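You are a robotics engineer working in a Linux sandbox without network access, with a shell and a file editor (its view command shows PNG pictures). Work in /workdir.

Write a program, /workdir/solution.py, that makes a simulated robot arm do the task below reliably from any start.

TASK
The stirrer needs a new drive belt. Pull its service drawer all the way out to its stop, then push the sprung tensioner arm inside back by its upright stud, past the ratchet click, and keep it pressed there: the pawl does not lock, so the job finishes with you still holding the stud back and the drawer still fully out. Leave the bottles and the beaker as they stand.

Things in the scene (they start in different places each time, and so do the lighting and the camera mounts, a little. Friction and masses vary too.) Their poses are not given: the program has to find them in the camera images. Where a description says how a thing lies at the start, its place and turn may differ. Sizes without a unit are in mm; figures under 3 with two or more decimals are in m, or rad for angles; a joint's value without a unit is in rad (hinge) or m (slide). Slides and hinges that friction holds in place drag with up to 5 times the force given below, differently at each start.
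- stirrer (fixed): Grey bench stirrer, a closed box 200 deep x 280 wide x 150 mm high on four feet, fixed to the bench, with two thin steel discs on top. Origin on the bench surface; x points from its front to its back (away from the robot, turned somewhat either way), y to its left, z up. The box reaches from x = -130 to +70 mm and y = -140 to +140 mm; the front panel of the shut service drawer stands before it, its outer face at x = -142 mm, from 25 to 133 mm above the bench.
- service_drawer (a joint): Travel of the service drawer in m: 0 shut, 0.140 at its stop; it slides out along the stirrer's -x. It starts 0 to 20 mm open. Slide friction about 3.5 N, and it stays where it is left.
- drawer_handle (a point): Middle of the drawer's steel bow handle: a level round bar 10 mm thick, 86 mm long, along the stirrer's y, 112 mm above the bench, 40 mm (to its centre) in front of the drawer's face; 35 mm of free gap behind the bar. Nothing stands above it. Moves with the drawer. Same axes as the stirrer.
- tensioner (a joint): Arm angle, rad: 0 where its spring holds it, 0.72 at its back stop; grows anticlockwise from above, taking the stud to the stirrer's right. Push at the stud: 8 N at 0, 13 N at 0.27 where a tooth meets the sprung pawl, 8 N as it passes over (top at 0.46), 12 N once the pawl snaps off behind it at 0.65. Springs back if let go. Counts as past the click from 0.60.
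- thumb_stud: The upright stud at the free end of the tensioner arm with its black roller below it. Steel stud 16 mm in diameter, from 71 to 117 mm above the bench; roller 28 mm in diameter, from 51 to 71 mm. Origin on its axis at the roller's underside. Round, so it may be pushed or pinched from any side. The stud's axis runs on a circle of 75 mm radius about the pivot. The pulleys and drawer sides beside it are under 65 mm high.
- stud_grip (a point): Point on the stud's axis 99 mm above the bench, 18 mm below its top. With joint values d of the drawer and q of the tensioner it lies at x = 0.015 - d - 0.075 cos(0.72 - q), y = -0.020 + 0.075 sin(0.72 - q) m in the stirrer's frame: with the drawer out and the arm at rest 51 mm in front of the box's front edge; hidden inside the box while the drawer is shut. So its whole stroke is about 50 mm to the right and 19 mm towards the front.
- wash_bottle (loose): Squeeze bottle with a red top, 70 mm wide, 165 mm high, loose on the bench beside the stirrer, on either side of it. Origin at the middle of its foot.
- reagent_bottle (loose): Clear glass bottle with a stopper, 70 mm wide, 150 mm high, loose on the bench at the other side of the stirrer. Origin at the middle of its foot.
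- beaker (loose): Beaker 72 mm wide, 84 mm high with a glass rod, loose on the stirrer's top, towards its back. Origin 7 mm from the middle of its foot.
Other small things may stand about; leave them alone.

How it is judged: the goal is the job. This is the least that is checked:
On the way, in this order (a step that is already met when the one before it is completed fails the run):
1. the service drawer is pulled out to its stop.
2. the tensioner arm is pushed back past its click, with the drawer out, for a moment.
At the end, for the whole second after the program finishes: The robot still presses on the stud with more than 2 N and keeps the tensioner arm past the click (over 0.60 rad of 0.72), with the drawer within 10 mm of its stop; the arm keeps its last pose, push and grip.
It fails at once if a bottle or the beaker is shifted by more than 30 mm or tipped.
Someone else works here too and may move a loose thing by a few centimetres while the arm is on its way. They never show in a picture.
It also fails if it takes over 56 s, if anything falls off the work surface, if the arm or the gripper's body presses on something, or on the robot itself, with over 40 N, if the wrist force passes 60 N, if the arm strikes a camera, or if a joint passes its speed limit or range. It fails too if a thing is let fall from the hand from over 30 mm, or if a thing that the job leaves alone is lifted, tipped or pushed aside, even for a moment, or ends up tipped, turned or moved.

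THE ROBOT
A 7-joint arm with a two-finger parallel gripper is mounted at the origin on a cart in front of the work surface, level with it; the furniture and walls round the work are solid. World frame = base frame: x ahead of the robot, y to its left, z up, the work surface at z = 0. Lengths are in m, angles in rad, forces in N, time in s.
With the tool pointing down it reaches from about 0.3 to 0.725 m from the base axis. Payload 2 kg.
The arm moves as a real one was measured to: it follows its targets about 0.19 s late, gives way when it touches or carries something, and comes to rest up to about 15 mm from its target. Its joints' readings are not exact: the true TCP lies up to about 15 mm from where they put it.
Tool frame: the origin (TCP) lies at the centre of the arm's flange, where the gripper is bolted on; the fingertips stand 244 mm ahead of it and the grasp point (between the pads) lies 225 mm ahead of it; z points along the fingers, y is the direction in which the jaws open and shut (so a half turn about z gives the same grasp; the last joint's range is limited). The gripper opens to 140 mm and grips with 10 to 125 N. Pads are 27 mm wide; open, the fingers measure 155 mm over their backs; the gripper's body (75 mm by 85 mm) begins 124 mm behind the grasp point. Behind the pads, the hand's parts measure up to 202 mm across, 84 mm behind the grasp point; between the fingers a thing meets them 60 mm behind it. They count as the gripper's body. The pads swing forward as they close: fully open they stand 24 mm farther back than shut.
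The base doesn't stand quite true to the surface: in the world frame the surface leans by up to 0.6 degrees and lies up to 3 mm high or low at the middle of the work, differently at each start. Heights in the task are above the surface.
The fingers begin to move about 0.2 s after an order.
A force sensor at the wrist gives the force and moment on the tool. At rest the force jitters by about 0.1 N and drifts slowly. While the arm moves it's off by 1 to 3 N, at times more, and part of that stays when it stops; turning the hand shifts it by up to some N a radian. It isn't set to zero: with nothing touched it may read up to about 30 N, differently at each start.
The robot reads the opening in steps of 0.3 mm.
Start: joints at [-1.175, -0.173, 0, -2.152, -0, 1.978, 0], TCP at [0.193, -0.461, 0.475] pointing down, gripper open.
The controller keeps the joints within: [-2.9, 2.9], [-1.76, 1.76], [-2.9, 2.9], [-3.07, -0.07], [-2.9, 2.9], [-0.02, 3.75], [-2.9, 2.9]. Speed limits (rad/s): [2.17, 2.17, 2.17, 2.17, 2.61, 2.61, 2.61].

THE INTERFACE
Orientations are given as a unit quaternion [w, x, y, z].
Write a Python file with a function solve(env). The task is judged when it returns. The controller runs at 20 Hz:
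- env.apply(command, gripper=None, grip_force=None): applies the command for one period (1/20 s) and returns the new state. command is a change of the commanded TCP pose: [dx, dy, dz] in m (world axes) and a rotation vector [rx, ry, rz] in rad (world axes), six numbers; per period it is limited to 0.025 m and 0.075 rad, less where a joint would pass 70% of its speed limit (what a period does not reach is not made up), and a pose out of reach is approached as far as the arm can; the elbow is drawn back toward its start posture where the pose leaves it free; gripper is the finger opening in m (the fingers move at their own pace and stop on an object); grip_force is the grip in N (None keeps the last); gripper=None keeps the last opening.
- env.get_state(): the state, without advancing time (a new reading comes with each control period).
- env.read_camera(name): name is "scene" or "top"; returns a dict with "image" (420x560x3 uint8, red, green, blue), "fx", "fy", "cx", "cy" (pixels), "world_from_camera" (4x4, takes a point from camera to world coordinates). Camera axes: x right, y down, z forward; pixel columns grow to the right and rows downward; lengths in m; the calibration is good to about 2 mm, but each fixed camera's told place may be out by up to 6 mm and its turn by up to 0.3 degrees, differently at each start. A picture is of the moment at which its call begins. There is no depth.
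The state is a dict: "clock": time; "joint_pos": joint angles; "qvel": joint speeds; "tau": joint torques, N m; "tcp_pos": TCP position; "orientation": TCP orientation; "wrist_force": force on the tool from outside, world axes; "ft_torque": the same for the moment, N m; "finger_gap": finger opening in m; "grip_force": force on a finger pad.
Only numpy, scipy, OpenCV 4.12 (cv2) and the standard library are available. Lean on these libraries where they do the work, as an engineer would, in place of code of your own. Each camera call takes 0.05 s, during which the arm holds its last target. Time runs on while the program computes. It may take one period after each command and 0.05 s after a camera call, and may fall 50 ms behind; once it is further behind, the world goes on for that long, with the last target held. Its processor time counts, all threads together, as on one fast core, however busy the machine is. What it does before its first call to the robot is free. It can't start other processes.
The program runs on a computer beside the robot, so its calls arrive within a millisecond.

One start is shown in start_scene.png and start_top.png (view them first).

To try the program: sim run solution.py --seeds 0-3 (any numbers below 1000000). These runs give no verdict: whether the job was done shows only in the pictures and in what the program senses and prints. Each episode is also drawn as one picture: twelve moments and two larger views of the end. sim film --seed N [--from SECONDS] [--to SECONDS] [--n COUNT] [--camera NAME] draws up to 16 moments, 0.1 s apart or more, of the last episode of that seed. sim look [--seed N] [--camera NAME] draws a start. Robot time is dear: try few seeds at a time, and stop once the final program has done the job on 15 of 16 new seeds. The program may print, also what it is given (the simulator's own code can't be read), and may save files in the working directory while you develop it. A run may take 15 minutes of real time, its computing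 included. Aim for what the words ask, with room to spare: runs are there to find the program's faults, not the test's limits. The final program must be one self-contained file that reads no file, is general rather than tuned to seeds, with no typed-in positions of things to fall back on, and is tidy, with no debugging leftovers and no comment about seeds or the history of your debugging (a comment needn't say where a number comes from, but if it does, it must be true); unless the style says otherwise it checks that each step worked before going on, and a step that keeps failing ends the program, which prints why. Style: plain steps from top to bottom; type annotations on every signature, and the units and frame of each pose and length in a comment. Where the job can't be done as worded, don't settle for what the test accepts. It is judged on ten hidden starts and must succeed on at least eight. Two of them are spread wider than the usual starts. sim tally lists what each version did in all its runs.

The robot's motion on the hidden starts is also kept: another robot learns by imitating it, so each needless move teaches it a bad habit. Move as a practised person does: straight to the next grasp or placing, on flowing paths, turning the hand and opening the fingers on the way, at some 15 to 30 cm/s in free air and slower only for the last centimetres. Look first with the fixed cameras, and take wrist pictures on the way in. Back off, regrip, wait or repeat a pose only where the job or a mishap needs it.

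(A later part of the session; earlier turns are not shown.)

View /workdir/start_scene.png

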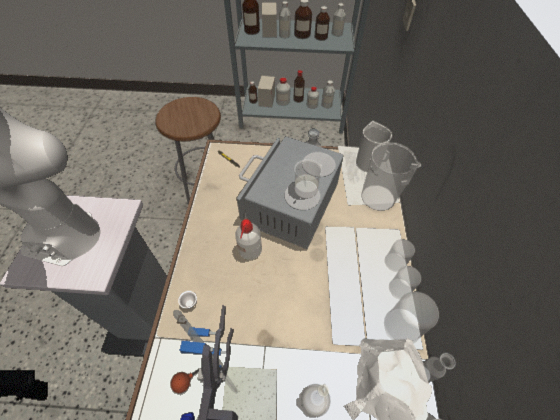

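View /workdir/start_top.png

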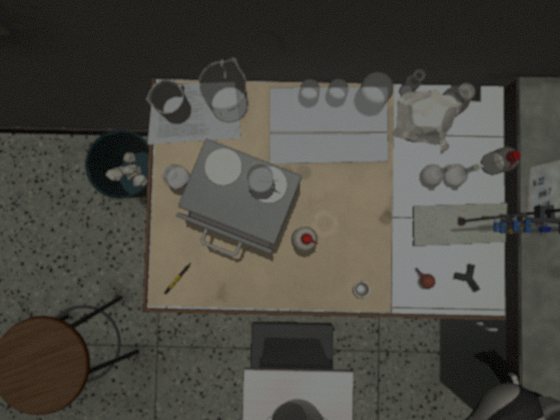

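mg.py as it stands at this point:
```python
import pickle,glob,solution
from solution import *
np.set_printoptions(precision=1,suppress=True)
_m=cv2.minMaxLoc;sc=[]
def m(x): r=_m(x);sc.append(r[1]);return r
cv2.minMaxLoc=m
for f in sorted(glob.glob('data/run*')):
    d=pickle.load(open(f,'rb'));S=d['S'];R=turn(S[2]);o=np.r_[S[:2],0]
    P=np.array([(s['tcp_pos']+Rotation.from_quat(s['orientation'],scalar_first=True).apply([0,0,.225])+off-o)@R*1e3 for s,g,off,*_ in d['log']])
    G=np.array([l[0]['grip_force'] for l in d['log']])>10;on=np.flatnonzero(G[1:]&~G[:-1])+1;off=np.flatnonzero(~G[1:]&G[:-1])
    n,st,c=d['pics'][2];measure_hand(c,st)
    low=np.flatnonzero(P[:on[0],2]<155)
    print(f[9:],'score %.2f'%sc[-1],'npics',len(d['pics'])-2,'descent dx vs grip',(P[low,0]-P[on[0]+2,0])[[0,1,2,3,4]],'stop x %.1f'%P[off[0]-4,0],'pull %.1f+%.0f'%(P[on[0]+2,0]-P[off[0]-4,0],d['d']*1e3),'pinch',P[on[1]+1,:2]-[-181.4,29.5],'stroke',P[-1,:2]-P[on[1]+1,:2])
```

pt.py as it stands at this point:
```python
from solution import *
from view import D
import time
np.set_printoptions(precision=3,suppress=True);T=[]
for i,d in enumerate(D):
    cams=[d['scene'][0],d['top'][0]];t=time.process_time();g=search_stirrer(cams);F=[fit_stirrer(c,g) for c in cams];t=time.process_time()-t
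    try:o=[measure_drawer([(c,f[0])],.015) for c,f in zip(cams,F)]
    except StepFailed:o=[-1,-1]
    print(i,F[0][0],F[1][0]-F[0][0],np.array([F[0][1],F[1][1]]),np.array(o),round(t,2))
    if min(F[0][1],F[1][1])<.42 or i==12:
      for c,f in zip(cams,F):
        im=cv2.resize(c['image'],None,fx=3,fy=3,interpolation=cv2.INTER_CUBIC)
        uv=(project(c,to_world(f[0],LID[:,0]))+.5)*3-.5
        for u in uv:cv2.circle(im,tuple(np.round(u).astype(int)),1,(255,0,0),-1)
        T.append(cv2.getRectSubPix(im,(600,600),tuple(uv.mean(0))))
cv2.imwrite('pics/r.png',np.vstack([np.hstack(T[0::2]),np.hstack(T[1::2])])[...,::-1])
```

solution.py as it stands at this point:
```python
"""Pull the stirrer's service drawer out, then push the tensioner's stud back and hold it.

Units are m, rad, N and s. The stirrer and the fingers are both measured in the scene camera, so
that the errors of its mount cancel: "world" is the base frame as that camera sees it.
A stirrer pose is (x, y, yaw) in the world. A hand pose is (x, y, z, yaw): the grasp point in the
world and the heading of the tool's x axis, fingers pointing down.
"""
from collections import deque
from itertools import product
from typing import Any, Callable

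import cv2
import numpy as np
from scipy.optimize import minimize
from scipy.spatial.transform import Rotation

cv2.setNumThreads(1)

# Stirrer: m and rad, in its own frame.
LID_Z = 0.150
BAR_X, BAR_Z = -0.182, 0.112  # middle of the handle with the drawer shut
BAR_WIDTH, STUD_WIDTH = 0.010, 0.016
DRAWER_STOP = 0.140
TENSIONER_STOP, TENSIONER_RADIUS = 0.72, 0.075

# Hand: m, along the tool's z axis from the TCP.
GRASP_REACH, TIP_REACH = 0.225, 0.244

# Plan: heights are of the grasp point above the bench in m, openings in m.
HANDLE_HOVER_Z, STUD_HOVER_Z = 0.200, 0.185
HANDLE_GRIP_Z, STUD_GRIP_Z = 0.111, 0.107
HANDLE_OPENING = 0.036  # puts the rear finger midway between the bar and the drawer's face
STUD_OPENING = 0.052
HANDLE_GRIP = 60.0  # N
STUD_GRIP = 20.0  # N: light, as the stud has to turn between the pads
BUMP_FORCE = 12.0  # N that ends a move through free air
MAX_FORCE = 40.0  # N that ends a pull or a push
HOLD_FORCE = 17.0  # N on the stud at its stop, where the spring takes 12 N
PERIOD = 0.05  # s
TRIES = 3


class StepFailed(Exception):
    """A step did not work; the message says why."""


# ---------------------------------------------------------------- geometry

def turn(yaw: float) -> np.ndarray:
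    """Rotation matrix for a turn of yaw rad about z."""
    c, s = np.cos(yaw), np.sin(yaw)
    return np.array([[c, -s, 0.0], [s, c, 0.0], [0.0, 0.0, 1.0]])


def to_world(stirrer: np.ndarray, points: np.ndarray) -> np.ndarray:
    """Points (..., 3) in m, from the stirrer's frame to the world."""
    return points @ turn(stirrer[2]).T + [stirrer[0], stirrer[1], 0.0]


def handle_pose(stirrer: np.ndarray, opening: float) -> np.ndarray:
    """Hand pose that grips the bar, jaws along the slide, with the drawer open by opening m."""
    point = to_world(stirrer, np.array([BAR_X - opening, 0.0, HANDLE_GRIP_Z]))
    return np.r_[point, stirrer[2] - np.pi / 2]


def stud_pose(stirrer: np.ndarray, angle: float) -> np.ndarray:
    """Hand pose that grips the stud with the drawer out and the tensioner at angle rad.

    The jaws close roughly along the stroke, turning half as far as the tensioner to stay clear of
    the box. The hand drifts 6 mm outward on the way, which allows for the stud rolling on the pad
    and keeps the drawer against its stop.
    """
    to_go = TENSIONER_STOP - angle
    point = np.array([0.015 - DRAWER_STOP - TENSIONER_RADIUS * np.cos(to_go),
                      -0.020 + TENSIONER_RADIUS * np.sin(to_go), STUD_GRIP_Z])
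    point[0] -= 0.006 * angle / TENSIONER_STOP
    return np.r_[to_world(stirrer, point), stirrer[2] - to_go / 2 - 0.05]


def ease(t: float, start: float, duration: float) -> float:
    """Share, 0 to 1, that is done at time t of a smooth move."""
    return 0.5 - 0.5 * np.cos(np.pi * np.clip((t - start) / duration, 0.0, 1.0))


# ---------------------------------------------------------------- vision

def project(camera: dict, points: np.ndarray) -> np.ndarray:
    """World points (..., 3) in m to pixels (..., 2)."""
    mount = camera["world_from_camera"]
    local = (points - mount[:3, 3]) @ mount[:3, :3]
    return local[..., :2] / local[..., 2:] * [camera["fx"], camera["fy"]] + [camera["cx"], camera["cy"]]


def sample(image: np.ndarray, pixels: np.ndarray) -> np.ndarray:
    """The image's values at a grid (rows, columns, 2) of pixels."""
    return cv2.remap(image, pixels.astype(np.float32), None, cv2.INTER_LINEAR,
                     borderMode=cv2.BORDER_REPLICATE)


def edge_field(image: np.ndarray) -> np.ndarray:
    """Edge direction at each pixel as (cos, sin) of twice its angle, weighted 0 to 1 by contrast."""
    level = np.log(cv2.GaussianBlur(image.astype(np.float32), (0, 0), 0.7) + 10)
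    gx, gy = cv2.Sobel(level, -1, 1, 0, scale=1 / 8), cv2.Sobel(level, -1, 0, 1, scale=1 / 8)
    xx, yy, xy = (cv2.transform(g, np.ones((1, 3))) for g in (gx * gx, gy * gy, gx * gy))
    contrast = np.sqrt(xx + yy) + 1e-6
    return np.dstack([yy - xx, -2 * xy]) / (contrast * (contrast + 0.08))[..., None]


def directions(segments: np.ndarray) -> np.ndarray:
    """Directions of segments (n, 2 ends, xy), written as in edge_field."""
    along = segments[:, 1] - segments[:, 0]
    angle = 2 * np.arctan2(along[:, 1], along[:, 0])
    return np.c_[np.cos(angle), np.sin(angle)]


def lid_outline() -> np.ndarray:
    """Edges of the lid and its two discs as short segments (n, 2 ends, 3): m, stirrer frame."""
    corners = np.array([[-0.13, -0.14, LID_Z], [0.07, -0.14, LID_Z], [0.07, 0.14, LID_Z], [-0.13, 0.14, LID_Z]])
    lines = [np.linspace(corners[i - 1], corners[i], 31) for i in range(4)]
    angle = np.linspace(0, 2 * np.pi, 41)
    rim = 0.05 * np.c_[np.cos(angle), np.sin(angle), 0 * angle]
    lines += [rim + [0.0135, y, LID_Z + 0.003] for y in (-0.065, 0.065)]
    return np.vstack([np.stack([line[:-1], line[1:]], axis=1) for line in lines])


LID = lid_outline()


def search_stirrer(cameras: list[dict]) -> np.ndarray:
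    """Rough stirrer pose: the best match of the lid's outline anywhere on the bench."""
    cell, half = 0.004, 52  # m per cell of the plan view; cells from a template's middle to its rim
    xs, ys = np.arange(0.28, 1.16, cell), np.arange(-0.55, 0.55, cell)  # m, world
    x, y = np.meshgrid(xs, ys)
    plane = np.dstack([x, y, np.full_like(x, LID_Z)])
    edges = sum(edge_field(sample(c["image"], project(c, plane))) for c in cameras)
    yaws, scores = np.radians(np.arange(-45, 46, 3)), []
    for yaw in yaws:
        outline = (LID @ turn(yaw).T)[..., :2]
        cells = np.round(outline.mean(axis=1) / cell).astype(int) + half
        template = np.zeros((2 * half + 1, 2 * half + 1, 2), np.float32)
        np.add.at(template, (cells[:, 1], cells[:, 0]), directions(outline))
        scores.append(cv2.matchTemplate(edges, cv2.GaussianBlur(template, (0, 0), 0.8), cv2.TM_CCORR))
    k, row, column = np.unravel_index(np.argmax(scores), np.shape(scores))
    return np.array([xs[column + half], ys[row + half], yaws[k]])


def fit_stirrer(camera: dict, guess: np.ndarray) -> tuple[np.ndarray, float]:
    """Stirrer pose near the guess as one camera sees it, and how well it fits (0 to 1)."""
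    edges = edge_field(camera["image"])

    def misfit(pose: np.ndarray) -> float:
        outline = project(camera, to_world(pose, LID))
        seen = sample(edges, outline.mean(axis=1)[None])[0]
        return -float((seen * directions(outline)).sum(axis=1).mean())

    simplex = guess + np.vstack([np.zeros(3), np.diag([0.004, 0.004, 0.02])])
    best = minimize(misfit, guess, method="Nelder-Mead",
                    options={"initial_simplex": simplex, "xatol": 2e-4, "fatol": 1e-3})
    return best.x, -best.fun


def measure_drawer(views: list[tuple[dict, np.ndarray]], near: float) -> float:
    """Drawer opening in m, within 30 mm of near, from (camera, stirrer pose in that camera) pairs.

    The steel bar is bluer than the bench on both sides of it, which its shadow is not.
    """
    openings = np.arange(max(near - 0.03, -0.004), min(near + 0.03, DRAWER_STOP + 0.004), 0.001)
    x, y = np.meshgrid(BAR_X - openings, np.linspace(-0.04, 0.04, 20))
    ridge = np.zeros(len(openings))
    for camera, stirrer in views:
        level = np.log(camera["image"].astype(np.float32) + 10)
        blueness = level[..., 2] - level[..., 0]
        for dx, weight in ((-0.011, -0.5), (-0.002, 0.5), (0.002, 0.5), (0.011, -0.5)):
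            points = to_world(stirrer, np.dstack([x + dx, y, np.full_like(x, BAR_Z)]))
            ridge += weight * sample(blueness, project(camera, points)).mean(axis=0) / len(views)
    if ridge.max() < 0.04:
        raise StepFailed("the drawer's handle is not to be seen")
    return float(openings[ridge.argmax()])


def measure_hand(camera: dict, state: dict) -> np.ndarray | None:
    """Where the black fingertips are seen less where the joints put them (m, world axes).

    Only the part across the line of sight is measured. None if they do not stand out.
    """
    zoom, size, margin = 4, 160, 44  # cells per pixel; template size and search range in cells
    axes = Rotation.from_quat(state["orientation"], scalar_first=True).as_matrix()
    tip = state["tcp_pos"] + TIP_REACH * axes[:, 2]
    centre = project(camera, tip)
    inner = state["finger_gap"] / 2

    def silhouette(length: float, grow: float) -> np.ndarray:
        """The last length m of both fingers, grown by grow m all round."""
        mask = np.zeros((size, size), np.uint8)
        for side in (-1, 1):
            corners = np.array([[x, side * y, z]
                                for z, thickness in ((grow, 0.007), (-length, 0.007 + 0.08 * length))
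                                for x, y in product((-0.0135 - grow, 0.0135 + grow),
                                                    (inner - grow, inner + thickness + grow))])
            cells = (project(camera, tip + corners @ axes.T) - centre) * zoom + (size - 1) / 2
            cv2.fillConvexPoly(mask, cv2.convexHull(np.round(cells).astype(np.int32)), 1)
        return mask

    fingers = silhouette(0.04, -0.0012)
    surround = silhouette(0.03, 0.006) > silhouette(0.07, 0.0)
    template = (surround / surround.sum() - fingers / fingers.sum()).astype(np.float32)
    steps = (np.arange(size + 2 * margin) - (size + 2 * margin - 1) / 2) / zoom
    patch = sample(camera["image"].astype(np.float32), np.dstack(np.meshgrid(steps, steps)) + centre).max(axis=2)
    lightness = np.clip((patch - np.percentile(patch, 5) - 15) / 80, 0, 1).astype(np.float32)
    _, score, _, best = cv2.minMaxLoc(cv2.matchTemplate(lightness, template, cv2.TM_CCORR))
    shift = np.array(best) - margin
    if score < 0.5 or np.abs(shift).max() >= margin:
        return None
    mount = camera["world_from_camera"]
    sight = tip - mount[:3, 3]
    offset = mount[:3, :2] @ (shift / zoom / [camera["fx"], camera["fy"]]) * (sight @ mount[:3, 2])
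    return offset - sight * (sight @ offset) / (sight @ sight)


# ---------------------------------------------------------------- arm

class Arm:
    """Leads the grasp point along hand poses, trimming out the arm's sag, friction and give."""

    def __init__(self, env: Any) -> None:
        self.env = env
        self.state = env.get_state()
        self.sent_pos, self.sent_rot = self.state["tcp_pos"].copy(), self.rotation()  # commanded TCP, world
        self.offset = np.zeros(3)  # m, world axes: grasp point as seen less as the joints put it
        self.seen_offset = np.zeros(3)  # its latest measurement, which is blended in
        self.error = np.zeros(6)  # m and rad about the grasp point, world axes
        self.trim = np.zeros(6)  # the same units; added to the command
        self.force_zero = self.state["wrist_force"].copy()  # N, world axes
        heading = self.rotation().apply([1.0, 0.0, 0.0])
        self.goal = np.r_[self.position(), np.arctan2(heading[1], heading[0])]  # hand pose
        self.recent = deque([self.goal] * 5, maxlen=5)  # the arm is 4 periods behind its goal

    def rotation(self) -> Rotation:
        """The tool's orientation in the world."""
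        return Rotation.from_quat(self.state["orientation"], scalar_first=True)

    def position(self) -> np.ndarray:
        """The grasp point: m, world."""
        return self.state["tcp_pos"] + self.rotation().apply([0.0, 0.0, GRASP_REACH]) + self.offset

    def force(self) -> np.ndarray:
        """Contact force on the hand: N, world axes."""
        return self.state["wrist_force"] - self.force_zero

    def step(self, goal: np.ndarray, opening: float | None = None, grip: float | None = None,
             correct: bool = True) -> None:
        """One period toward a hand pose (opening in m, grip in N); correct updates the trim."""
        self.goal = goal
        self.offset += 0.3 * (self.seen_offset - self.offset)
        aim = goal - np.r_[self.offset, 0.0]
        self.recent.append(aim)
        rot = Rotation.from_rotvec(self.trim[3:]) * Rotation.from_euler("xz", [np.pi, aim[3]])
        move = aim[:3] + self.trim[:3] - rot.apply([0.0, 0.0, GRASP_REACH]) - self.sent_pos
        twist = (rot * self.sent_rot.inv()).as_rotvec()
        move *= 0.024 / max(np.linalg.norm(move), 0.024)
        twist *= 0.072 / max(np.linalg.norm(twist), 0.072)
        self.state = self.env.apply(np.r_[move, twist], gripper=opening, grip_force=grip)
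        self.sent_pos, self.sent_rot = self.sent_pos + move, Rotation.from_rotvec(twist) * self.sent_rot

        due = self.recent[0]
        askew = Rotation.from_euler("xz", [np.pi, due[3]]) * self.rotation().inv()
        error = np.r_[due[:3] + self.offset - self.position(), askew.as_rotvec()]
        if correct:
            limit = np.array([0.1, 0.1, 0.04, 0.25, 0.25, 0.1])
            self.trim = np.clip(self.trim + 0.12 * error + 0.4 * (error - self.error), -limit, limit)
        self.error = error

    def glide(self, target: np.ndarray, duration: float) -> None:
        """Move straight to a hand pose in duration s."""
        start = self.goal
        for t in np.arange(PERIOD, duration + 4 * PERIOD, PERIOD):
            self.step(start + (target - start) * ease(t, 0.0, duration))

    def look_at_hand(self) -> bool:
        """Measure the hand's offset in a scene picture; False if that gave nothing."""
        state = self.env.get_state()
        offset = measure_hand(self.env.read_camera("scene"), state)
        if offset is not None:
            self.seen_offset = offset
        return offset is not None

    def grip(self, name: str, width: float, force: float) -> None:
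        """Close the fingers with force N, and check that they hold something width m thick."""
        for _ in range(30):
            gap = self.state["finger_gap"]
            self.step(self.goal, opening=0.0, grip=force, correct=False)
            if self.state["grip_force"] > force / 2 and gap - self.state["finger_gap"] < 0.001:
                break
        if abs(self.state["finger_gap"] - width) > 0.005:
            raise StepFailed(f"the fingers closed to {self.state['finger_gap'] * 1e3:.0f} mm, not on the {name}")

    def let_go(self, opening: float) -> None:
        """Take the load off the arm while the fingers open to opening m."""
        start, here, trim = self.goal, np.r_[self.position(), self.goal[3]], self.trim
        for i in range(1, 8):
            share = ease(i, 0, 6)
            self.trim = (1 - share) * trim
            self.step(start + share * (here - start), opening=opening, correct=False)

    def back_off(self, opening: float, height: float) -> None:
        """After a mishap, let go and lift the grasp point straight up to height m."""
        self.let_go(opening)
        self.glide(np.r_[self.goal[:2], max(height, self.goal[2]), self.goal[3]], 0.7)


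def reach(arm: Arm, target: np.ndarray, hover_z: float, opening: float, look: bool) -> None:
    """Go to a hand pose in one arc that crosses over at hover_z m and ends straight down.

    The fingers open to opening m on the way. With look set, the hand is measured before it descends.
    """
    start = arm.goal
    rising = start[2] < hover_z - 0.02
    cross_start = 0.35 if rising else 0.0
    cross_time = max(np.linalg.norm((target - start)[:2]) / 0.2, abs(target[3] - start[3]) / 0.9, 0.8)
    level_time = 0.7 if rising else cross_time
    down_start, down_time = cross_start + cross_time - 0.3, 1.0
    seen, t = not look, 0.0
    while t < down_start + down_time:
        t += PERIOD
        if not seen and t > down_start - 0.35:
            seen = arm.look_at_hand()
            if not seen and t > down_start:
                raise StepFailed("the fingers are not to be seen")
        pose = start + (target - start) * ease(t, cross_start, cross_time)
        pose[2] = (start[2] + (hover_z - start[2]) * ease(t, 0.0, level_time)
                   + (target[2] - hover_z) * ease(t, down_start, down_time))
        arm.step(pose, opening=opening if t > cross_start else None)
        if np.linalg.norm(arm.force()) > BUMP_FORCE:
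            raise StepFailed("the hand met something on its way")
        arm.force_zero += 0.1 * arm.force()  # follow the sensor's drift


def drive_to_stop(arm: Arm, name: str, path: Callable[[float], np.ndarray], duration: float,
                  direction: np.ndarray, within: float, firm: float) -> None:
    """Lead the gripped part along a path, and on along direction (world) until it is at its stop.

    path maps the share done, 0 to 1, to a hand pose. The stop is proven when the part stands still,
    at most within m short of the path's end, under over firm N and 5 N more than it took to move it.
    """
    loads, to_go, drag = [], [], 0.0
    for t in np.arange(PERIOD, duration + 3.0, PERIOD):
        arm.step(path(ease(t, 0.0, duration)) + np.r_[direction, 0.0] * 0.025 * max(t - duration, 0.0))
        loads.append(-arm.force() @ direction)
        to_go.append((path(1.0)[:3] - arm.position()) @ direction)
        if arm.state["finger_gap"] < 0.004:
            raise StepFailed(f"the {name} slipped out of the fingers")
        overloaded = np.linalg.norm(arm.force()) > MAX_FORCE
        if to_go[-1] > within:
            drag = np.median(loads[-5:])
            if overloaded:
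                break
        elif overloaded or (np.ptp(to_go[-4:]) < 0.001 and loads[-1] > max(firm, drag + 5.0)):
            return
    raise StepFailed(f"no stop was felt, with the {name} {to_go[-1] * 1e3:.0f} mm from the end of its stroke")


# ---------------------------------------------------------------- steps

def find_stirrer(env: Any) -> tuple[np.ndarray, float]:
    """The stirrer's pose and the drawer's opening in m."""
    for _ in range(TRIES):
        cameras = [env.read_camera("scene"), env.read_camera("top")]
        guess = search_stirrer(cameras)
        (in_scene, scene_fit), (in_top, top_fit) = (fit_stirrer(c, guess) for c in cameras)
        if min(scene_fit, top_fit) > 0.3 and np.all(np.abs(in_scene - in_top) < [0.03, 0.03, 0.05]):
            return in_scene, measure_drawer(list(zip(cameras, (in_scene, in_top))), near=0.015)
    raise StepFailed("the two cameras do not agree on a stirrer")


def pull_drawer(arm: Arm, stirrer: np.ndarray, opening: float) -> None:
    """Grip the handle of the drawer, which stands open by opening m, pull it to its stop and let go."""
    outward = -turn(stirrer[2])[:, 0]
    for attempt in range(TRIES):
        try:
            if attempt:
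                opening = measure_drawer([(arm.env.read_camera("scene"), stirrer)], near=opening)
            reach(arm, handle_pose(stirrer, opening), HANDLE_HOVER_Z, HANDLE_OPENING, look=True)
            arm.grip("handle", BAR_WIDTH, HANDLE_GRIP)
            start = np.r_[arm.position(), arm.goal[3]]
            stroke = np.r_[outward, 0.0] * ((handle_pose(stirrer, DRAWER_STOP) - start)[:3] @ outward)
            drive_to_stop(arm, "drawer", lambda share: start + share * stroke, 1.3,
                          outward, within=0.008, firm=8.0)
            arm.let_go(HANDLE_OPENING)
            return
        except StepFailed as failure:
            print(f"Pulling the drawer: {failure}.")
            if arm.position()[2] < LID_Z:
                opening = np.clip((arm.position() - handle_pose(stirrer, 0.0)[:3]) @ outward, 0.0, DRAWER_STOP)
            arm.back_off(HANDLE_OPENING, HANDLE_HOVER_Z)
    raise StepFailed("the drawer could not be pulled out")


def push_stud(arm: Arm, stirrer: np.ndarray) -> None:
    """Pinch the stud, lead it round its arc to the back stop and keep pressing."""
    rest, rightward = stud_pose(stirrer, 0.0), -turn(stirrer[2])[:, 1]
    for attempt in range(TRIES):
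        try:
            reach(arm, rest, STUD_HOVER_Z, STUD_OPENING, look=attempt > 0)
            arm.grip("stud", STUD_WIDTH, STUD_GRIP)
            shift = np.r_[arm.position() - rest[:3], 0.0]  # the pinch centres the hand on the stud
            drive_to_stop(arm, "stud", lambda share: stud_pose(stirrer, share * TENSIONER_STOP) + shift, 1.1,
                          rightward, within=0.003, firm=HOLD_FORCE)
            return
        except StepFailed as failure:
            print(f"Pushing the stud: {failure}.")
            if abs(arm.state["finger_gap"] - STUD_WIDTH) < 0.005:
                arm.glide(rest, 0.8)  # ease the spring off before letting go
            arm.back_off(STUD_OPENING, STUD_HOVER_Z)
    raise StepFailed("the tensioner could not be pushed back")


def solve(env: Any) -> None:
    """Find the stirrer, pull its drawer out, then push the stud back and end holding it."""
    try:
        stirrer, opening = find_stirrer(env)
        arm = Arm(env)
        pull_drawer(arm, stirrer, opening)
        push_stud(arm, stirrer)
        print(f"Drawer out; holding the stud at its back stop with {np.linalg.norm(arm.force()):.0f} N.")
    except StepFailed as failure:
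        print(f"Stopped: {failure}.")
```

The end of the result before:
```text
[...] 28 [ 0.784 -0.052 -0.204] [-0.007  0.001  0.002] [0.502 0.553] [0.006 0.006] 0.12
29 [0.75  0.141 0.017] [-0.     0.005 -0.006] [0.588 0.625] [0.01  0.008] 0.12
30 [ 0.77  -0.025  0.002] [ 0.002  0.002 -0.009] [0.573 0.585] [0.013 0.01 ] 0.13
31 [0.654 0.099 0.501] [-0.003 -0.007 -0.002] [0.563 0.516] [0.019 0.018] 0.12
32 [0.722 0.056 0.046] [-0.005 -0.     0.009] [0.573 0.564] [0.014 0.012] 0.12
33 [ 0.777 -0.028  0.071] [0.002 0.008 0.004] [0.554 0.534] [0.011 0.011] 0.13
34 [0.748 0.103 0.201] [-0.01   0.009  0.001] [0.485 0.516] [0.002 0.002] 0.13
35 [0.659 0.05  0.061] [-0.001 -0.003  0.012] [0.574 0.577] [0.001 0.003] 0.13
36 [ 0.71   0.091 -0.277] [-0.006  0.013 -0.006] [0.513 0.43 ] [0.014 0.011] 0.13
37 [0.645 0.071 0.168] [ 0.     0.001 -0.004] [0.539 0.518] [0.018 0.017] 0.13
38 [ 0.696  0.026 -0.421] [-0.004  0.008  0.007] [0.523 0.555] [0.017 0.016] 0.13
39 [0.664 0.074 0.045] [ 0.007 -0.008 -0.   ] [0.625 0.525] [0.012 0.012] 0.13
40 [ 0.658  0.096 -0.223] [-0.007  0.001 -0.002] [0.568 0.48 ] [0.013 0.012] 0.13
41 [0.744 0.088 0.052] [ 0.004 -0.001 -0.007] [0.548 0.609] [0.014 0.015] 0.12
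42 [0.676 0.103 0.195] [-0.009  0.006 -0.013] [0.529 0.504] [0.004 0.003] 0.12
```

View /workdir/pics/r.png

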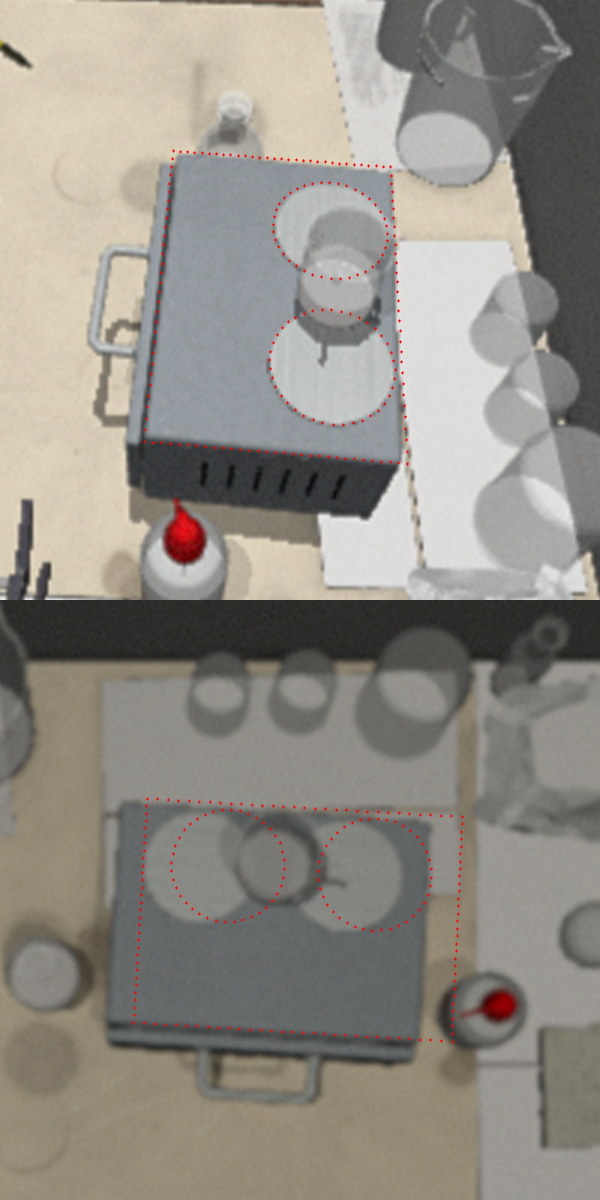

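```bash
cd /workdir; python3 - <<'E'
s=open('solution.py').read()
def rep(a,b):
    global s
    assert s.count(a)==1,a
    s=s.replace(a,b)
rep('''def search_stirrer(cameras: list[dict]) -> np.ndarray:
    """Rough stirrer pose: the best match of the lid's outline anywhere on the bench."""
    cell, half = 0.004, 52  # m per cell of the plan view; cells from a template's middle to its rim
    xs, ys = np.arange(0.28, 1.16, cell), np.arange(-0.55, 0.55, cell)  # m, world
''','''def search_stirrer(cameras: list[dict], low: np.ndarray, high: np.ndarray) -> np.ndarray:
    """Rough stirrer pose: the best match of the lid's outline between the poses low and high."""
    cell, half = 0.004, 52  # m per cell of the plan view; cells from a template's middle to its rim
    xs, ys = (np.arange(low[i] - half * cell, high[i] + half * cell, cell) for i in (0, 1))  # m, world
''')
rep("np.radians(np.arange(-45, 46, 3)), []","np.arange(low[2], high[2] + 0.01, 0.05), []")
rep('''    edges = edge_field(camera["image"])

''','''    leeway = np.array([0.036, 0.036, 0.05])  # m, m, rad
    guess = search_stirrer([camera], guess - leeway, guess + leeway)
    edges = edge_field(camera["image"])

''')
rep("guess = search_stirrer(cameras)","guess = search_stirrer(cameras, *BENCH)")
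rep("[0.03, 0.03, 0.05]","[0.04, 0.04, 0.06]")
rep('''# Hand: m, along''','''# Lowest and highest stirrer pose searched for: the bench within the arm's reach.
BENCH = np.array([0.48, -0.35, -0.9]), np.array([0.95, 0.35, 0.9])

# Hand: m, along''')
open('solution.py','w').write(s)
E
sed -i 's/search_stirrer(cams)/search_stirrer(cams,*BENCH)/' pt.py; python3 pt.py | awk 'NR==13||NR%3==0'; python3 pt.py | tr -d '[]' | awk '{if($8<a||!a)a=$8;if($9<b||!b)b=$9}END{print "min fits",a,b}'
cat >> mg.py <<'E'
    cams=[d['pics'][0][2],d['pics'][1][2]];t=fit_stirrer(cams[1],S)[0];r=to_world(S,np.array([-.19,0,.13]))-cams[0]['world_from_camera'][:3,3];r/=np.linalg.norm(r)
    print('    predicted pinch',(r*(r[:2]@(t-S)[:2])/2)@R*1e3)
E
python3 mg.py | sed 's/score.*pinch/pinch/'
```

```text
2 [0.718 0.011 0.115] [ 0.008 -0.001 -0.003] [0.534 0.485] [0.013 0.015] 0.15
5 [0.675 0.132 0.27 ] [-0.002  0.003 -0.011] [0.581 0.59 ] [0.01 0.01] 0.16
8 [0.736 0.073 0.195] [-0.005  0.001  0.012] [0.582 0.613] [0.01  0.012] 0.15
11 [ 0.74  -0.017 -0.212] [-0.003  0.004  0.004] [0.57  0.549] [0.01  0.009] 0.15
12 [ 0.749 -0.063 -0.045] [ 0.005  0.02  -0.018] [0.506 0.485] [0.001 0.003] 0.15
14 [0.66  0.005 0.047] [-0.002 -0.006 -0.009] [0.573 0.507] [0.009 0.01 ] 0.14
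17 [ 0.753  0.113 -0.092] [ 0.003 -0.002  0.014] [0.534 0.5  ] [0.005 0.005] 0.15
20 [0.757 0.024 0.027] [-0.006  0.001  0.   ] [0.595 0.586] [0.016 0.016] 0.15
23 [ 0.781 -0.052  0.094] [ 0.001 -0.013  0.01 ] [0.599 0.562] [0.004 0.004] 0.16
26 [0.708 0.019 0.267] [-0.005  0.008 -0.001] [0.494 0.528] [0.005 0.006] 0.16
29 [0.75  0.142 0.018] [-0.     0.005 -0.006] [0.588 0.625] [0.01  0.008] 0.17
32 [0.724 0.056 0.062] [-0.007 -0.001 -0.007] [0.573 0.564] [0.015 0.012] 0.17
35 [0.659 0.05  0.059] [-0.001 -0.003  0.012] [0.574 0.577] [0.001 0.003] 0.17
38 [ 0.696  0.026 -0.42 ] [-0.005  0.008  0.006] [0.523 0.555] [0.017 0.016] 0.17
41 [0.744 0.088 0.044] [ 0.004 -0.002  0.001] [0.549 0.609] [0.013 0.015] 0.18
min fits 0.451 0.422
642_100.pkl pinch [2.5 5.5] stroke [-23.1 -51.9]
    predicted pinch [-0.1  0.2 -0.3]
677_169.pkl pinch [2.2 5.6] stroke [-22.1 -51.2]
    predicted pinch [-0.3  1.2 -1.4]
688_24.pkl pinch [1.4 3.4] stroke [-22.8 -53.2]
    predicted pinch [ 0.1 -0.3  0.4]
693_50.pkl pinch [ 0.2 -0.2] stroke [-21.7 -50. ]
    predicted pinch [ 0.8 -0.9  1.4]
721_121.pkl pinch [1.6 4.9] stroke [-22.2 -52.9]
    predicted pinch [ 0.   0.5 -0.7]
740_49.pkl pinch [-0.3 -2.4] stroke [-22.  -51.7]
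    predicted pinch [-0.2  0.5 -0.7]
784_-52.pkl pinch [0.7 1.2] stroke [-22.3 -52.2]
    predicted pinch [ 0.1 -0.7  1.2]
```

```bash
cd /workdir; sed -i 's/HANDLE_GRIP_Z, STUD_GRIP_Z = 0.111, 0.107/HANDLE_GRIP_Z, STUD_GRIP_Z = 0.108, 0.105/' solution.py; sim run solution.py --seeds 103 | grep -v printed; sim run solution.py --seeds 300-307 | grep -v printed
```

```text
seed 103: ran (12.0 s, 0.15 s of it while the program computed)
  peaks (forces smoothed over 0.04 s; joint_speed as a share of its limit): {'wrist_N': 23.49, 'joint_speed': 0.49}
    Drawer out; holding the stud at its back stop with 22 N.
seed 103 drawn, picture: /workdir/pics/film_63_103.png
1 run
seed 300: ran (12.32 s, 0.17 s of it while the program computed)
  peaks (forces smoothed over 0.04 s; joint_speed as a share of its limit): {'wrist_N': 27.74, 'joint_speed': 0.54}
    Drawer out; holding the stud at its back stop with 22 N.
seed 301: ran (12.25 s, 0.15 s of it while the program computed)
  peaks (forces smoothed over 0.04 s; joint_speed as a share of its limit): {'wrist_N': 23.81, 'joint_speed': 0.45}
    Drawer out; holding the stud at its back stop with 22 N.
seed 302: ran (12.1 s, 0.15 s of it while the program computed)
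  peaks (forces smoothed over 0.04 s; joint_speed as a share of its limit): {'wrist_N': 22.98, 'joint_speed': 0.48}
    Drawer out; holding the stud at its back stop with 21 N.
seed 303: ran (12.27 s, 0.17 s of it while the program computed)
  peaks (forces smoothed over 0.04 s; joint_speed as a share of its limit): {'wrist_N': 26.51, 'joint_speed': 0.51}
    Drawer out; holding the stud at its back stop with 26 N.
seed 304: ran (12.2 s, 0.15 s of it while the program computed)
  peaks (forces smoothed over 0.04 s; joint_speed as a share of its limit): {'wrist_N': 27.3, 'joint_speed': 0.49}
    Drawer out; holding the stud at its back stop with 22 N.
seed 305: ran (12.69 s, 0.14 s of it while the program computed)
  peaks (forces smoothed over 0.04 s; joint_speed as a share of its limit): {'wrist_N': 23.26, 'joint_speed': 0.55}
    Drawer out; holding the stud at its back stop with 21 N.
seed 306: ran (11.72 s, 0.17 s of it while the program computed)
  peaks (forces smoothed over 0.04 s; joint_speed as a share of its limit): {'wrist_N': 23.12, 'joint_speed': 0.41}
    Drawer out; holding the stud at its back stop with 20 N.
seed 307: ran (11.99 s, 0.14 s of it while the program computed)
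  peaks (forces smoothed over 0.04 s; joint_speed as a share of its limit): {'wrist_N': 22.14, 'joint_speed': 0.47}
    Drawer out; holding the stud at its back stop with 21 N.
seed 300 drawn, picture: /workdir/pics/film_71_300.png
seed 301 drawn, picture: /workdir/pics/film_71_301.png
seed 302 drawn, picture: /workdir/pics/film_71_302.png
seed 303 drawn, picture: /workdir/pics/film_71_303.png
seed 304 drawn, picture: /workdir/pics/film_71_304.png
seed 305 drawn, picture: /workdir/pics/film_71_305.png
seed 306 drawn, picture: /workdir/pics/film_71_306.png
seed 307 drawn, picture: /workdir/pics/film_71_307.png
8 run
```

```bash
cd /workdir; sim run solution.py --seeds 308-315 | grep -v -e printed -e drawn; python3 - <<'E'
import cv2,glob,numpy as np
fs=sorted(glob.glob('pics/film_*_3[01]?.png'),key=lambda f:f[-7:])
T=[]
for f in fs:
    im=cv2.imread(f);T.append(cv2.resize(im[730:1030,740:1060],None,fx=1.5,fy=1.5,interpolation=cv2.INTER_CUBIC))
cv2.imwrite('pics/e.png',np.vstack([np.hstack(T[i:i+4]) for i in range(0,16,4)]))
E
sim film --seed 305 --from 3 --to 11.5 --n 16 --camera scene; sim tally
```

View /workdir/pics/e.png

```bash
cd /workdir; sed -n '1,80p;325,420p' solution.py
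```

```text
seed 308: ran (12.6 s, 0.15 s of it while the program computed)
  peaks (forces smoothed over 0.04 s; joint_speed as a share of its limit): {'wrist_N': 27.48, 'joint_speed': 0.51}
    Drawer out; holding the stud at its back stop with 22 N.
seed 309: ran (12.2 s, 0.15 s of it while the program computed)
  peaks (forces smoothed over 0.04 s; joint_speed as a share of its limit): {'wrist_N': 23.61, 'joint_speed': 0.47}
    Drawer out; holding the stud at its back stop with 21 N.
seed 310: ran (13.02 s, 0.17 s of it while the program computed)
  peaks (forces smoothed over 0.04 s; joint_speed as a share of its limit): {'wrist_N': 21.63, 'joint_speed': 0.55}
    Drawer out; holding the stud at its back stop with 21 N.
seed 311: ran (12.27 s, 0.17 s of it while the program computed)
  peaks (forces smoothed over 0.04 s; joint_speed as a share of its limit): {'wrist_N': 29.67, 'joint_speed': 0.47}
    Drawer out; holding the stud at its back stop with 23 N.
seed 312: ran (12.16 s, 0.16 s of it while the program computed)
  peaks (forces smoothed over 0.04 s; joint_speed as a share of its limit): {'wrist_N': 28.76, 'joint_speed': 0.5}
    Drawer out; holding the stud at its back stop with 22 N.
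seed 313: ran (12.65 s, 0.15 s of it while the program computed)
  peaks (forces smoothed over 0.04 s; joint_speed as a share of its limit): {'wrist_N': 22.15, 'joint_speed': 0.5}
    Drawer out; holding the stud at its back stop with 21 N.
seed 314: ran (11.89 s, 0.14 s of it while the program computed)
  peaks (forces smoothed over 0.04 s; joint_speed as a share of its limit): {'wrist_N': 24.81, 'joint_speed': 0.43}
    Drawer out; holding the stud at its back stop with 23 N.
seed 315: ran (12.75 s, 0.15 s of it while the program computed)
  peaks (forces smoothed over 0.04 s; joint_speed as a share of its limit): {'wrist_N': 27.43, 'joint_speed': 0.6}
    Drawer out; holding the stud at its back stop with 26 N.
8 run
picture: /workdir/pics/part_0_305.png
version 1, cap.py: 43 runs, on seeds 0-11,103,200-229; peak wrist force 0 N, highest fall 0 mm, largest shift of a thing to be left alone 0 mm
version 2, hov.py: 3 runs, on seeds 0-2; peak wrist force 3 N, highest fall 0 mm, largest shift of a thing to be left alone 0 mm
version 3, dev.py: 2 runs, on seeds 0-1; peak wrist force 32 N, highest fall 0 mm, largest shift of a thing to be left alone 0 mm
version 4, dev.py: 4 runs, on seeds 2-5; peak wrist force 25 N, highest fall 0 mm, largest shift of a thing to be left alone 0 mm
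version 5, devf.py: 2 runs, on seeds 6-7; peak wrist force 32 N, highest fall 0 mm, largest shift of a thing to be left alone 0 mm
version 6, dev.py: 8 runs, on seeds 100-107; peak wrist force 33 N, highest fall 0 mm, largest shift of a thing to be left alone 0 mm
version 7, solution.py as it stands: 17 runs, on seeds 103,300-315; peak wrist force 30 N, highest fall 0 mm, largest shift of a thing to be left alone 0 mm
```

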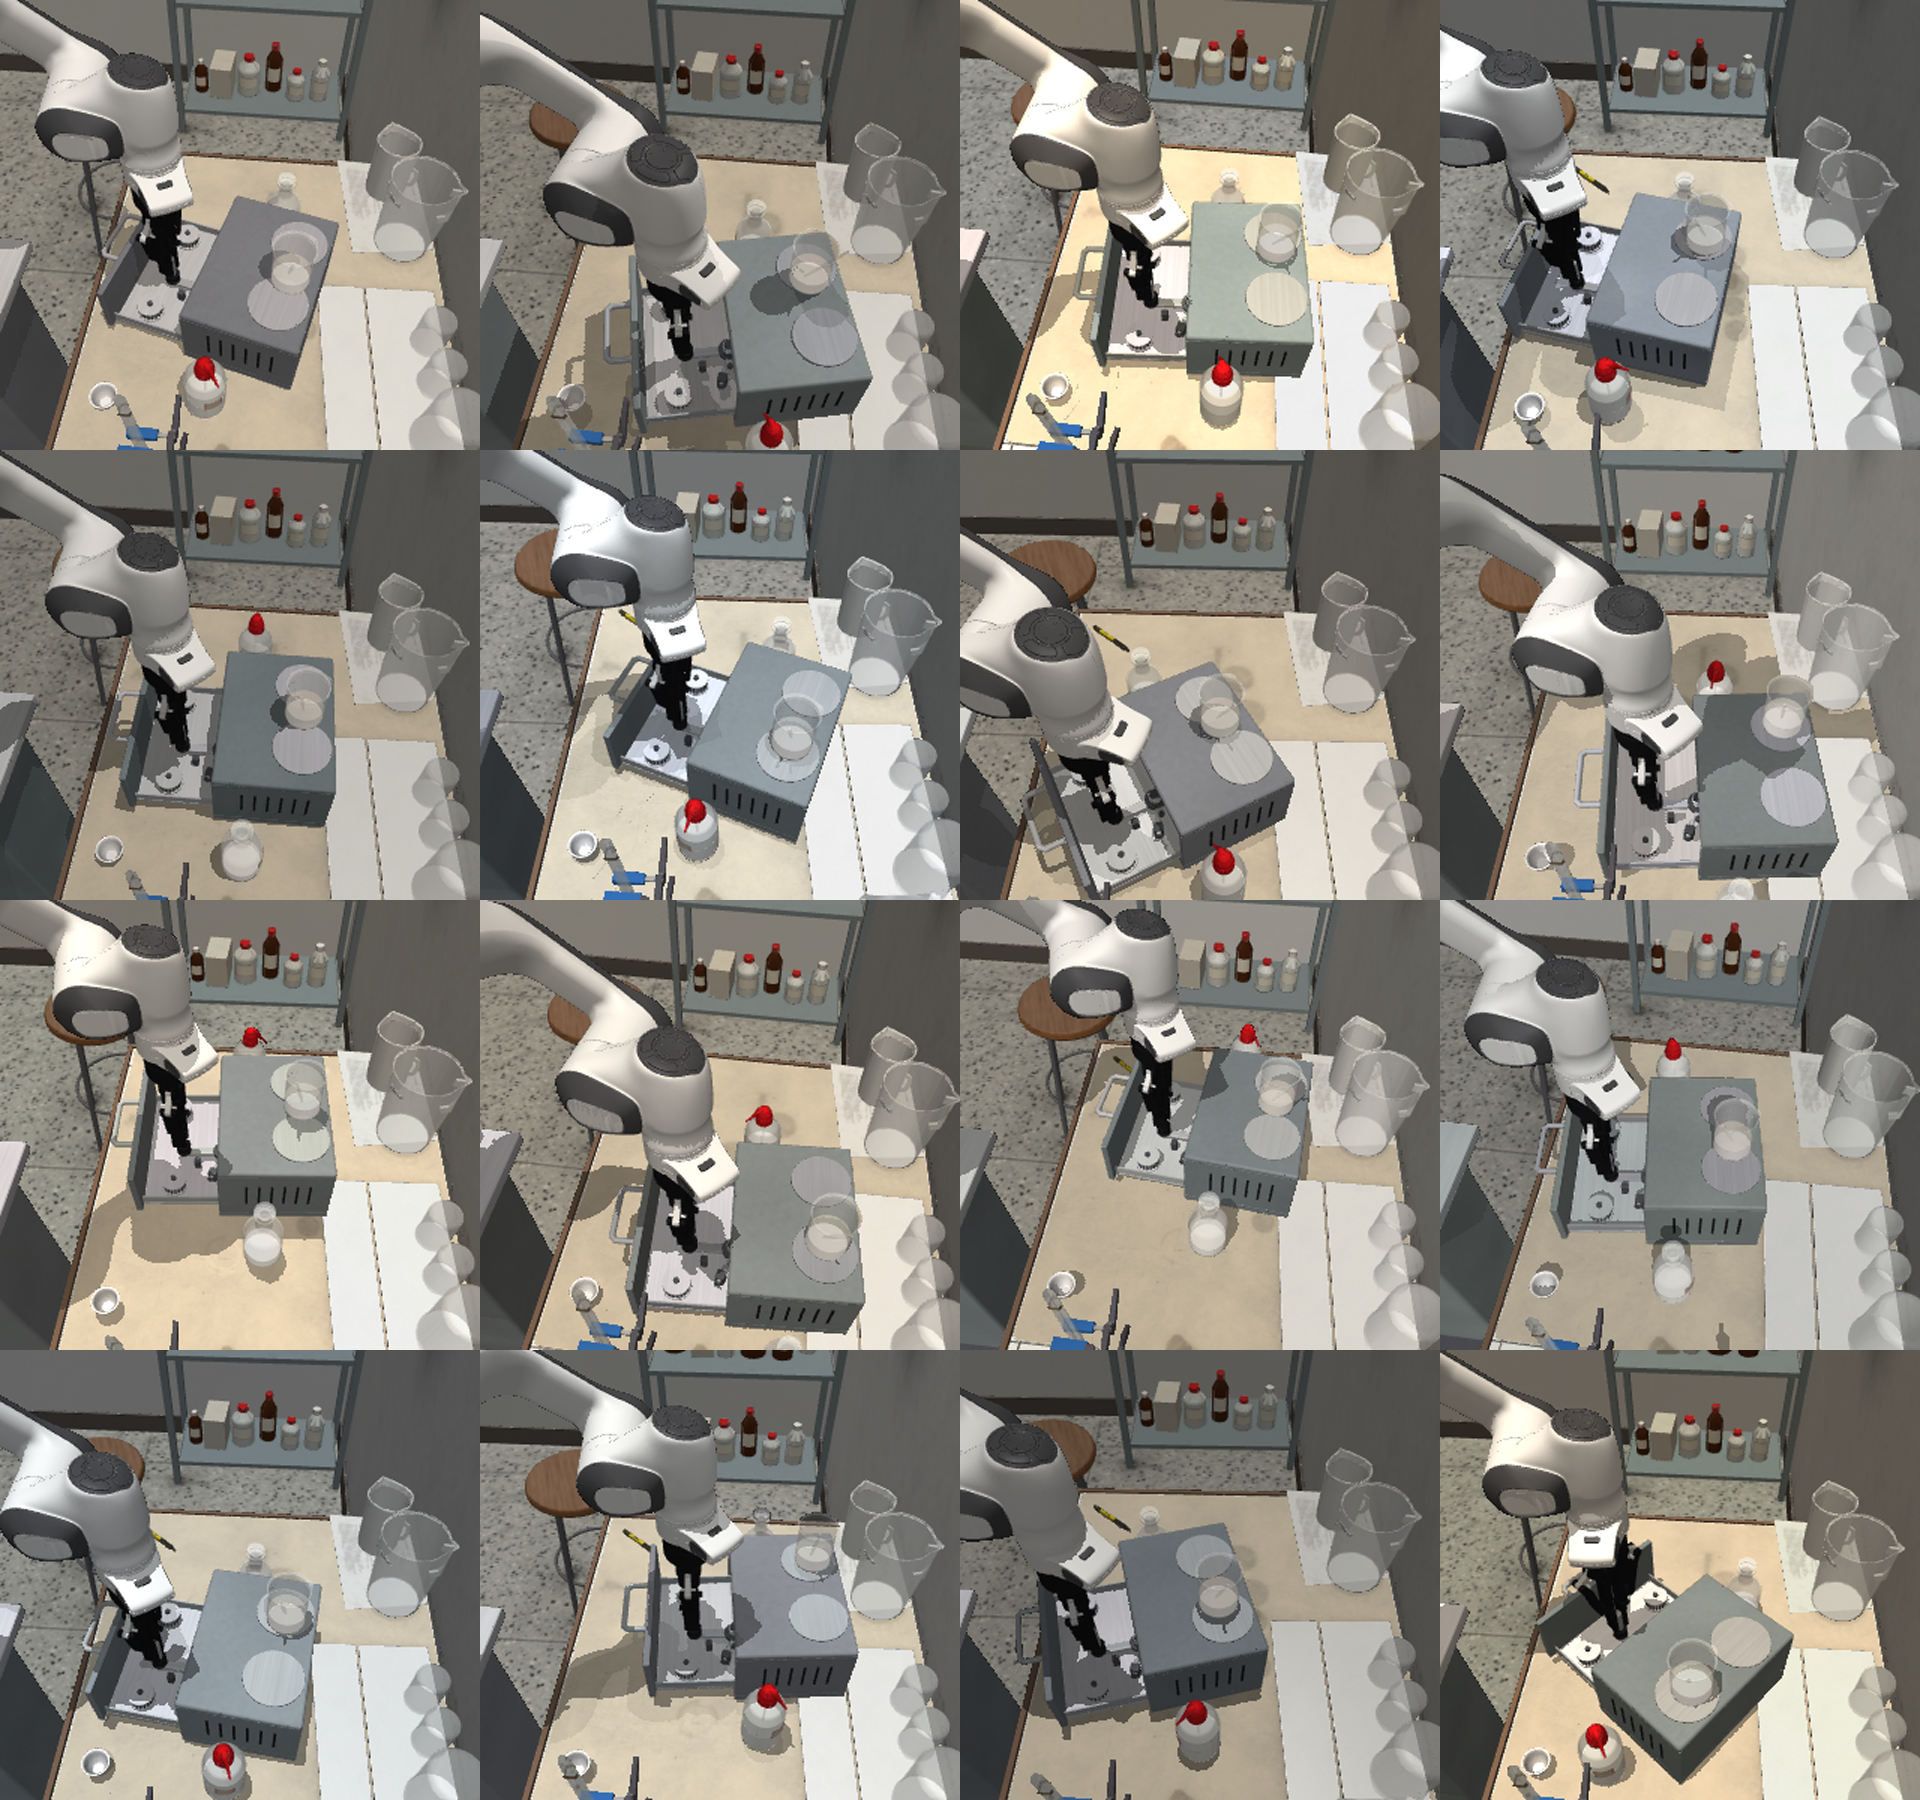

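```text
"""Pull the stirrer's service drawer out, then push the tensioner's stud back and hold it.

Units are m, rad, N and s. The stirrer and the fingers are both measured in the scene camera, so
that the errors of its mount cancel: "world" is the base frame as that camera sees it.
A stirrer pose is (x, y, yaw) in the world. A hand pose is (x, y, z, yaw): the grasp point in the
world and the heading of the tool's x axis, fingers pointing down.
"""
from collections import deque
from itertools import product
from typing import Any, Callable

import cv2
import numpy as np
from scipy.optimize import minimize
from scipy.spatial.transform import Rotation

cv2.setNumThreads(1)

# Stirrer: m and rad, in its own frame.
LID_Z = 0.150
BAR_X, BAR_Z = -0.182, 0.112  # middle of the handle with the drawer shut
BAR_WIDTH, STUD_WIDTH = 0.010, 0.016
DRAWER_STOP = 0.140
TENSIONER_STOP, TENSIONER_RADIUS = 0.72, 0.075

# Lowest and highest stirrer pose searched for: the bench within the arm's reach.
BENCH = np.array([0.48, -0.35, -0.9]), np.array([0.95, 0.35, 0.9])

# Hand: m, along the tool's z axis from the TCP.
GRASP_REACH, TIP_REACH = 0.225, 0.244

# Plan: heights are of the grasp point above the bench in m, openings in m.
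HANDLE_HOVER_Z, STUD_HOVER_Z = 0.200, 0.185
HANDLE_GRIP_Z, STUD_GRIP_Z = 0.108, 0.105
HANDLE_OPENING = 0.036  # puts the rear finger midway between the bar and the drawer's face
STUD_OPENING = 0.052
HANDLE_GRIP = 60.0  # N
STUD_GRIP = 20.0  # N: light, as the stud has to turn between the pads
BUMP_FORCE = 12.0  # N that ends a move through free air
MAX_FORCE = 40.0  # N that ends a pull or a push
HOLD_FORCE = 17.0  # N on the stud at its stop, where the spring takes 12 N
PERIOD = 0.05  # s
TRIES = 3


class StepFailed(Exception):
    """A step did not work; the message says why."""


# ---------------------------------------------------------------- geometry

def turn(yaw: float) -> np.ndarray:
    """Rotation matrix for a turn of yaw rad about z."""
    c, s = np.cos(yaw), np.sin(yaw)
    return np.array([[c, -s, 0.0], [s, c, 0.0], [0.0, 0.0, 1.0]])


def to_world(stirrer: np.ndarray, points: np.ndarray) -> np.ndarray:
    """Points (..., 3) in m, from the stirrer's frame to the world."""
    return points @ turn(stirrer[2]).T + [stirrer[0], stirrer[1], 0.0]


def handle_pose(stirrer: np.ndarray, opening: float) -> np.ndarray:
    """Hand pose that grips the bar, jaws along the slide, with the drawer open by opening m."""
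    point = to_world(stirrer, np.array([BAR_X - opening, 0.0, HANDLE_GRIP_Z]))
    return np.r_[point, stirrer[2] - np.pi / 2]


def stud_pose(stirrer: np.ndarray, angle: float) -> np.ndarray:
    """Hand pose that grips the stud with the drawer out and the tensioner at angle rad.

    The jaws close roughly along the stroke, turning half as far as the tensioner to stay clear of
    the box. The hand drifts 6 mm outward on the way, which allows for the stud rolling on the pad
    and keeps the drawer against its stop.
    """
    to_go = TENSIONER_STOP - angle
    point = np.array([0.015 - DRAWER_STOP - TENSIONER_RADIUS * np.cos(to_go),
                      -0.020 + TENSIONER_RADIUS * np.sin(to_go), STUD_GRIP_Z])
    point[0] -= 0.006 * angle / TENSIONER_STOP
    return np.r_[to_world(stirrer, point), stirrer[2] - to_go / 2 - 0.05]
    level_time = 0.7 if rising else cross_time
    down_start, down_time = cross_start + cross_time - 0.3, 1.0
    seen, t = not look, 0.0
    while t < down_start + down_time:
        t += PERIOD
        if not seen and t > down_start - 0.35:
            seen = arm.look_at_hand()
            if not seen and t > down_start:
                raise StepFailed("the fingers are not to be seen")
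        pose = start + (target - start) * ease(t, cross_start, cross_time)
        pose[2] = (start[2] + (hover_z - start[2]) * ease(t, 0.0, level_time)
                   + (target[2] - hover_z) * ease(t, down_start, down_time))
        arm.step(pose, opening=opening if t > cross_start else None)
        if np.linalg.norm(arm.force()) > BUMP_FORCE:
            raise StepFailed("the hand met something on its way")
        arm.force_zero += 0.1 * arm.force()  # follow the sensor's drift


def drive_to_stop(arm: Arm, name: str, path: Callable[[float], np.ndarray], duration: float,
                  direction: np.ndarray, within: float, firm: float) -> None:
    """Lead the gripped part along a path, and on along direction (world) until it is at its stop.

    path maps the share done, 0 to 1, to a hand pose. The stop is proven when the part stands still,
    at most within m short of the path's end, under over firm N and 5 N more than it took to move it.
    """
    loads, to_go, drag = [], [], 0.0
    for t in np.arange(PERIOD, duration + 3.0, PERIOD):
        arm.step(path(ease(t, 0.0, duration)) + np.r_[direction, 0.0] * 0.025 * max(t - duration, 0.0))
        loads.append(-arm.force() @ direction)
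        to_go.append((path(1.0)[:3] - arm.position()) @ direction)
        if arm.state["finger_gap"] < 0.004:
            raise StepFailed(f"the {name} slipped out of the fingers")
        overloaded = np.linalg.norm(arm.force()) > MAX_FORCE
        if to_go[-1] > within:
            drag = np.median(loads[-5:])
            if overloaded:
                break
        elif overloaded or (np.ptp(to_go[-4:]) < 0.001 and loads[-1] > max(firm, drag + 5.0)):
            return
    raise StepFailed(f"no stop was felt, with the {name} {to_go[-1] * 1e3:.0f} mm from the end of its stroke")


# ---------------------------------------------------------------- steps

def find_stirrer(env: Any) -> tuple[np.ndarray, float]:
    """The stirrer's pose and the drawer's opening in m."""
    for _ in range(TRIES):
        cameras = [env.read_camera("scene"), env.read_camera("top")]
        guess = search_stirrer(cameras, *BENCH)
        (in_scene, scene_fit), (in_top, top_fit) = (fit_stirrer(c, guess) for c in cameras)
        if min(scene_fit, top_fit) > 0.3 and np.all(np.abs(in_scene - in_top) < [0.04, 0.04, 0.06]):
            return in_scene, measure_drawer(list(zip(cameras, (in_scene, in_top))), near=0.015)
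    raise StepFailed("the two cameras do not agree on a stirrer")


def pull_drawer(arm: Arm, stirrer: np.ndarray, opening: float) -> None:
    """Grip the handle of the drawer, which stands open by opening m, pull it to its stop and let go."""
    outward = -turn(stirrer[2])[:, 0]
    for attempt in range(TRIES):
        try:
            if attempt:
                opening = measure_drawer([(arm.env.read_camera("scene"), stirrer)], near=opening)
            reach(arm, handle_pose(stirrer, opening), HANDLE_HOVER_Z, HANDLE_OPENING, look=True)
            arm.grip("handle", BAR_WIDTH, HANDLE_GRIP)
            start = np.r_[arm.position(), arm.goal[3]]
            stroke = np.r_[outward, 0.0] * ((handle_pose(stirrer, DRAWER_STOP) - start)[:3] @ outward)
            drive_to_stop(arm, "drawer", lambda share: start + share * stroke, 1.3,
                          outward, within=0.008, firm=8.0)
            arm.let_go(HANDLE_OPENING)
            return
        except StepFailed as failure:
            print(f"Pulling the drawer: {failure}.")
            if arm.position()[2] < LID_Z:
                opening = np.clip((arm.position() - handle_pose(stirrer, 0.0)[:3]) @ outward, 0.0, DRAWER_STOP)
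            arm.back_off(HANDLE_OPENING, HANDLE_HOVER_Z)
    raise StepFailed("the drawer could not be pulled out")


def push_stud(arm: Arm, stirrer: np.ndarray) -> None:
    """Pinch the stud, lead it round its arc to the back stop and keep pressing."""
    rest, rightward = stud_pose(stirrer, 0.0), -turn(stirrer[2])[:, 1]
    for attempt in range(TRIES):
        try:
            reach(arm, rest, STUD_HOVER_Z, STUD_OPENING, look=attempt > 0)
            arm.grip("stud", STUD_WIDTH, STUD_GRIP)
            shift = np.r_[arm.position() - rest[:3], 0.0]  # the pinch centres the hand on the stud
            drive_to_stop(arm, "stud", lambda share: stud_pose(stirrer, share * TENSIONER_STOP) + shift, 1.1,
                          rightward, within=0.003, firm=HOLD_FORCE)
            return
        except StepFailed as failure:
            print(f"Pushing the stud: {failure}.")
            if abs(arm.state["finger_gap"] - STUD_WIDTH) < 0.005:
                arm.glide(rest, 0.8)  # ease the spring off before letting go
            arm.back_off(STUD_OPENING, STUD_HOVER_Z)
    raise StepFailed("the tensioner could not be pushed back")
```

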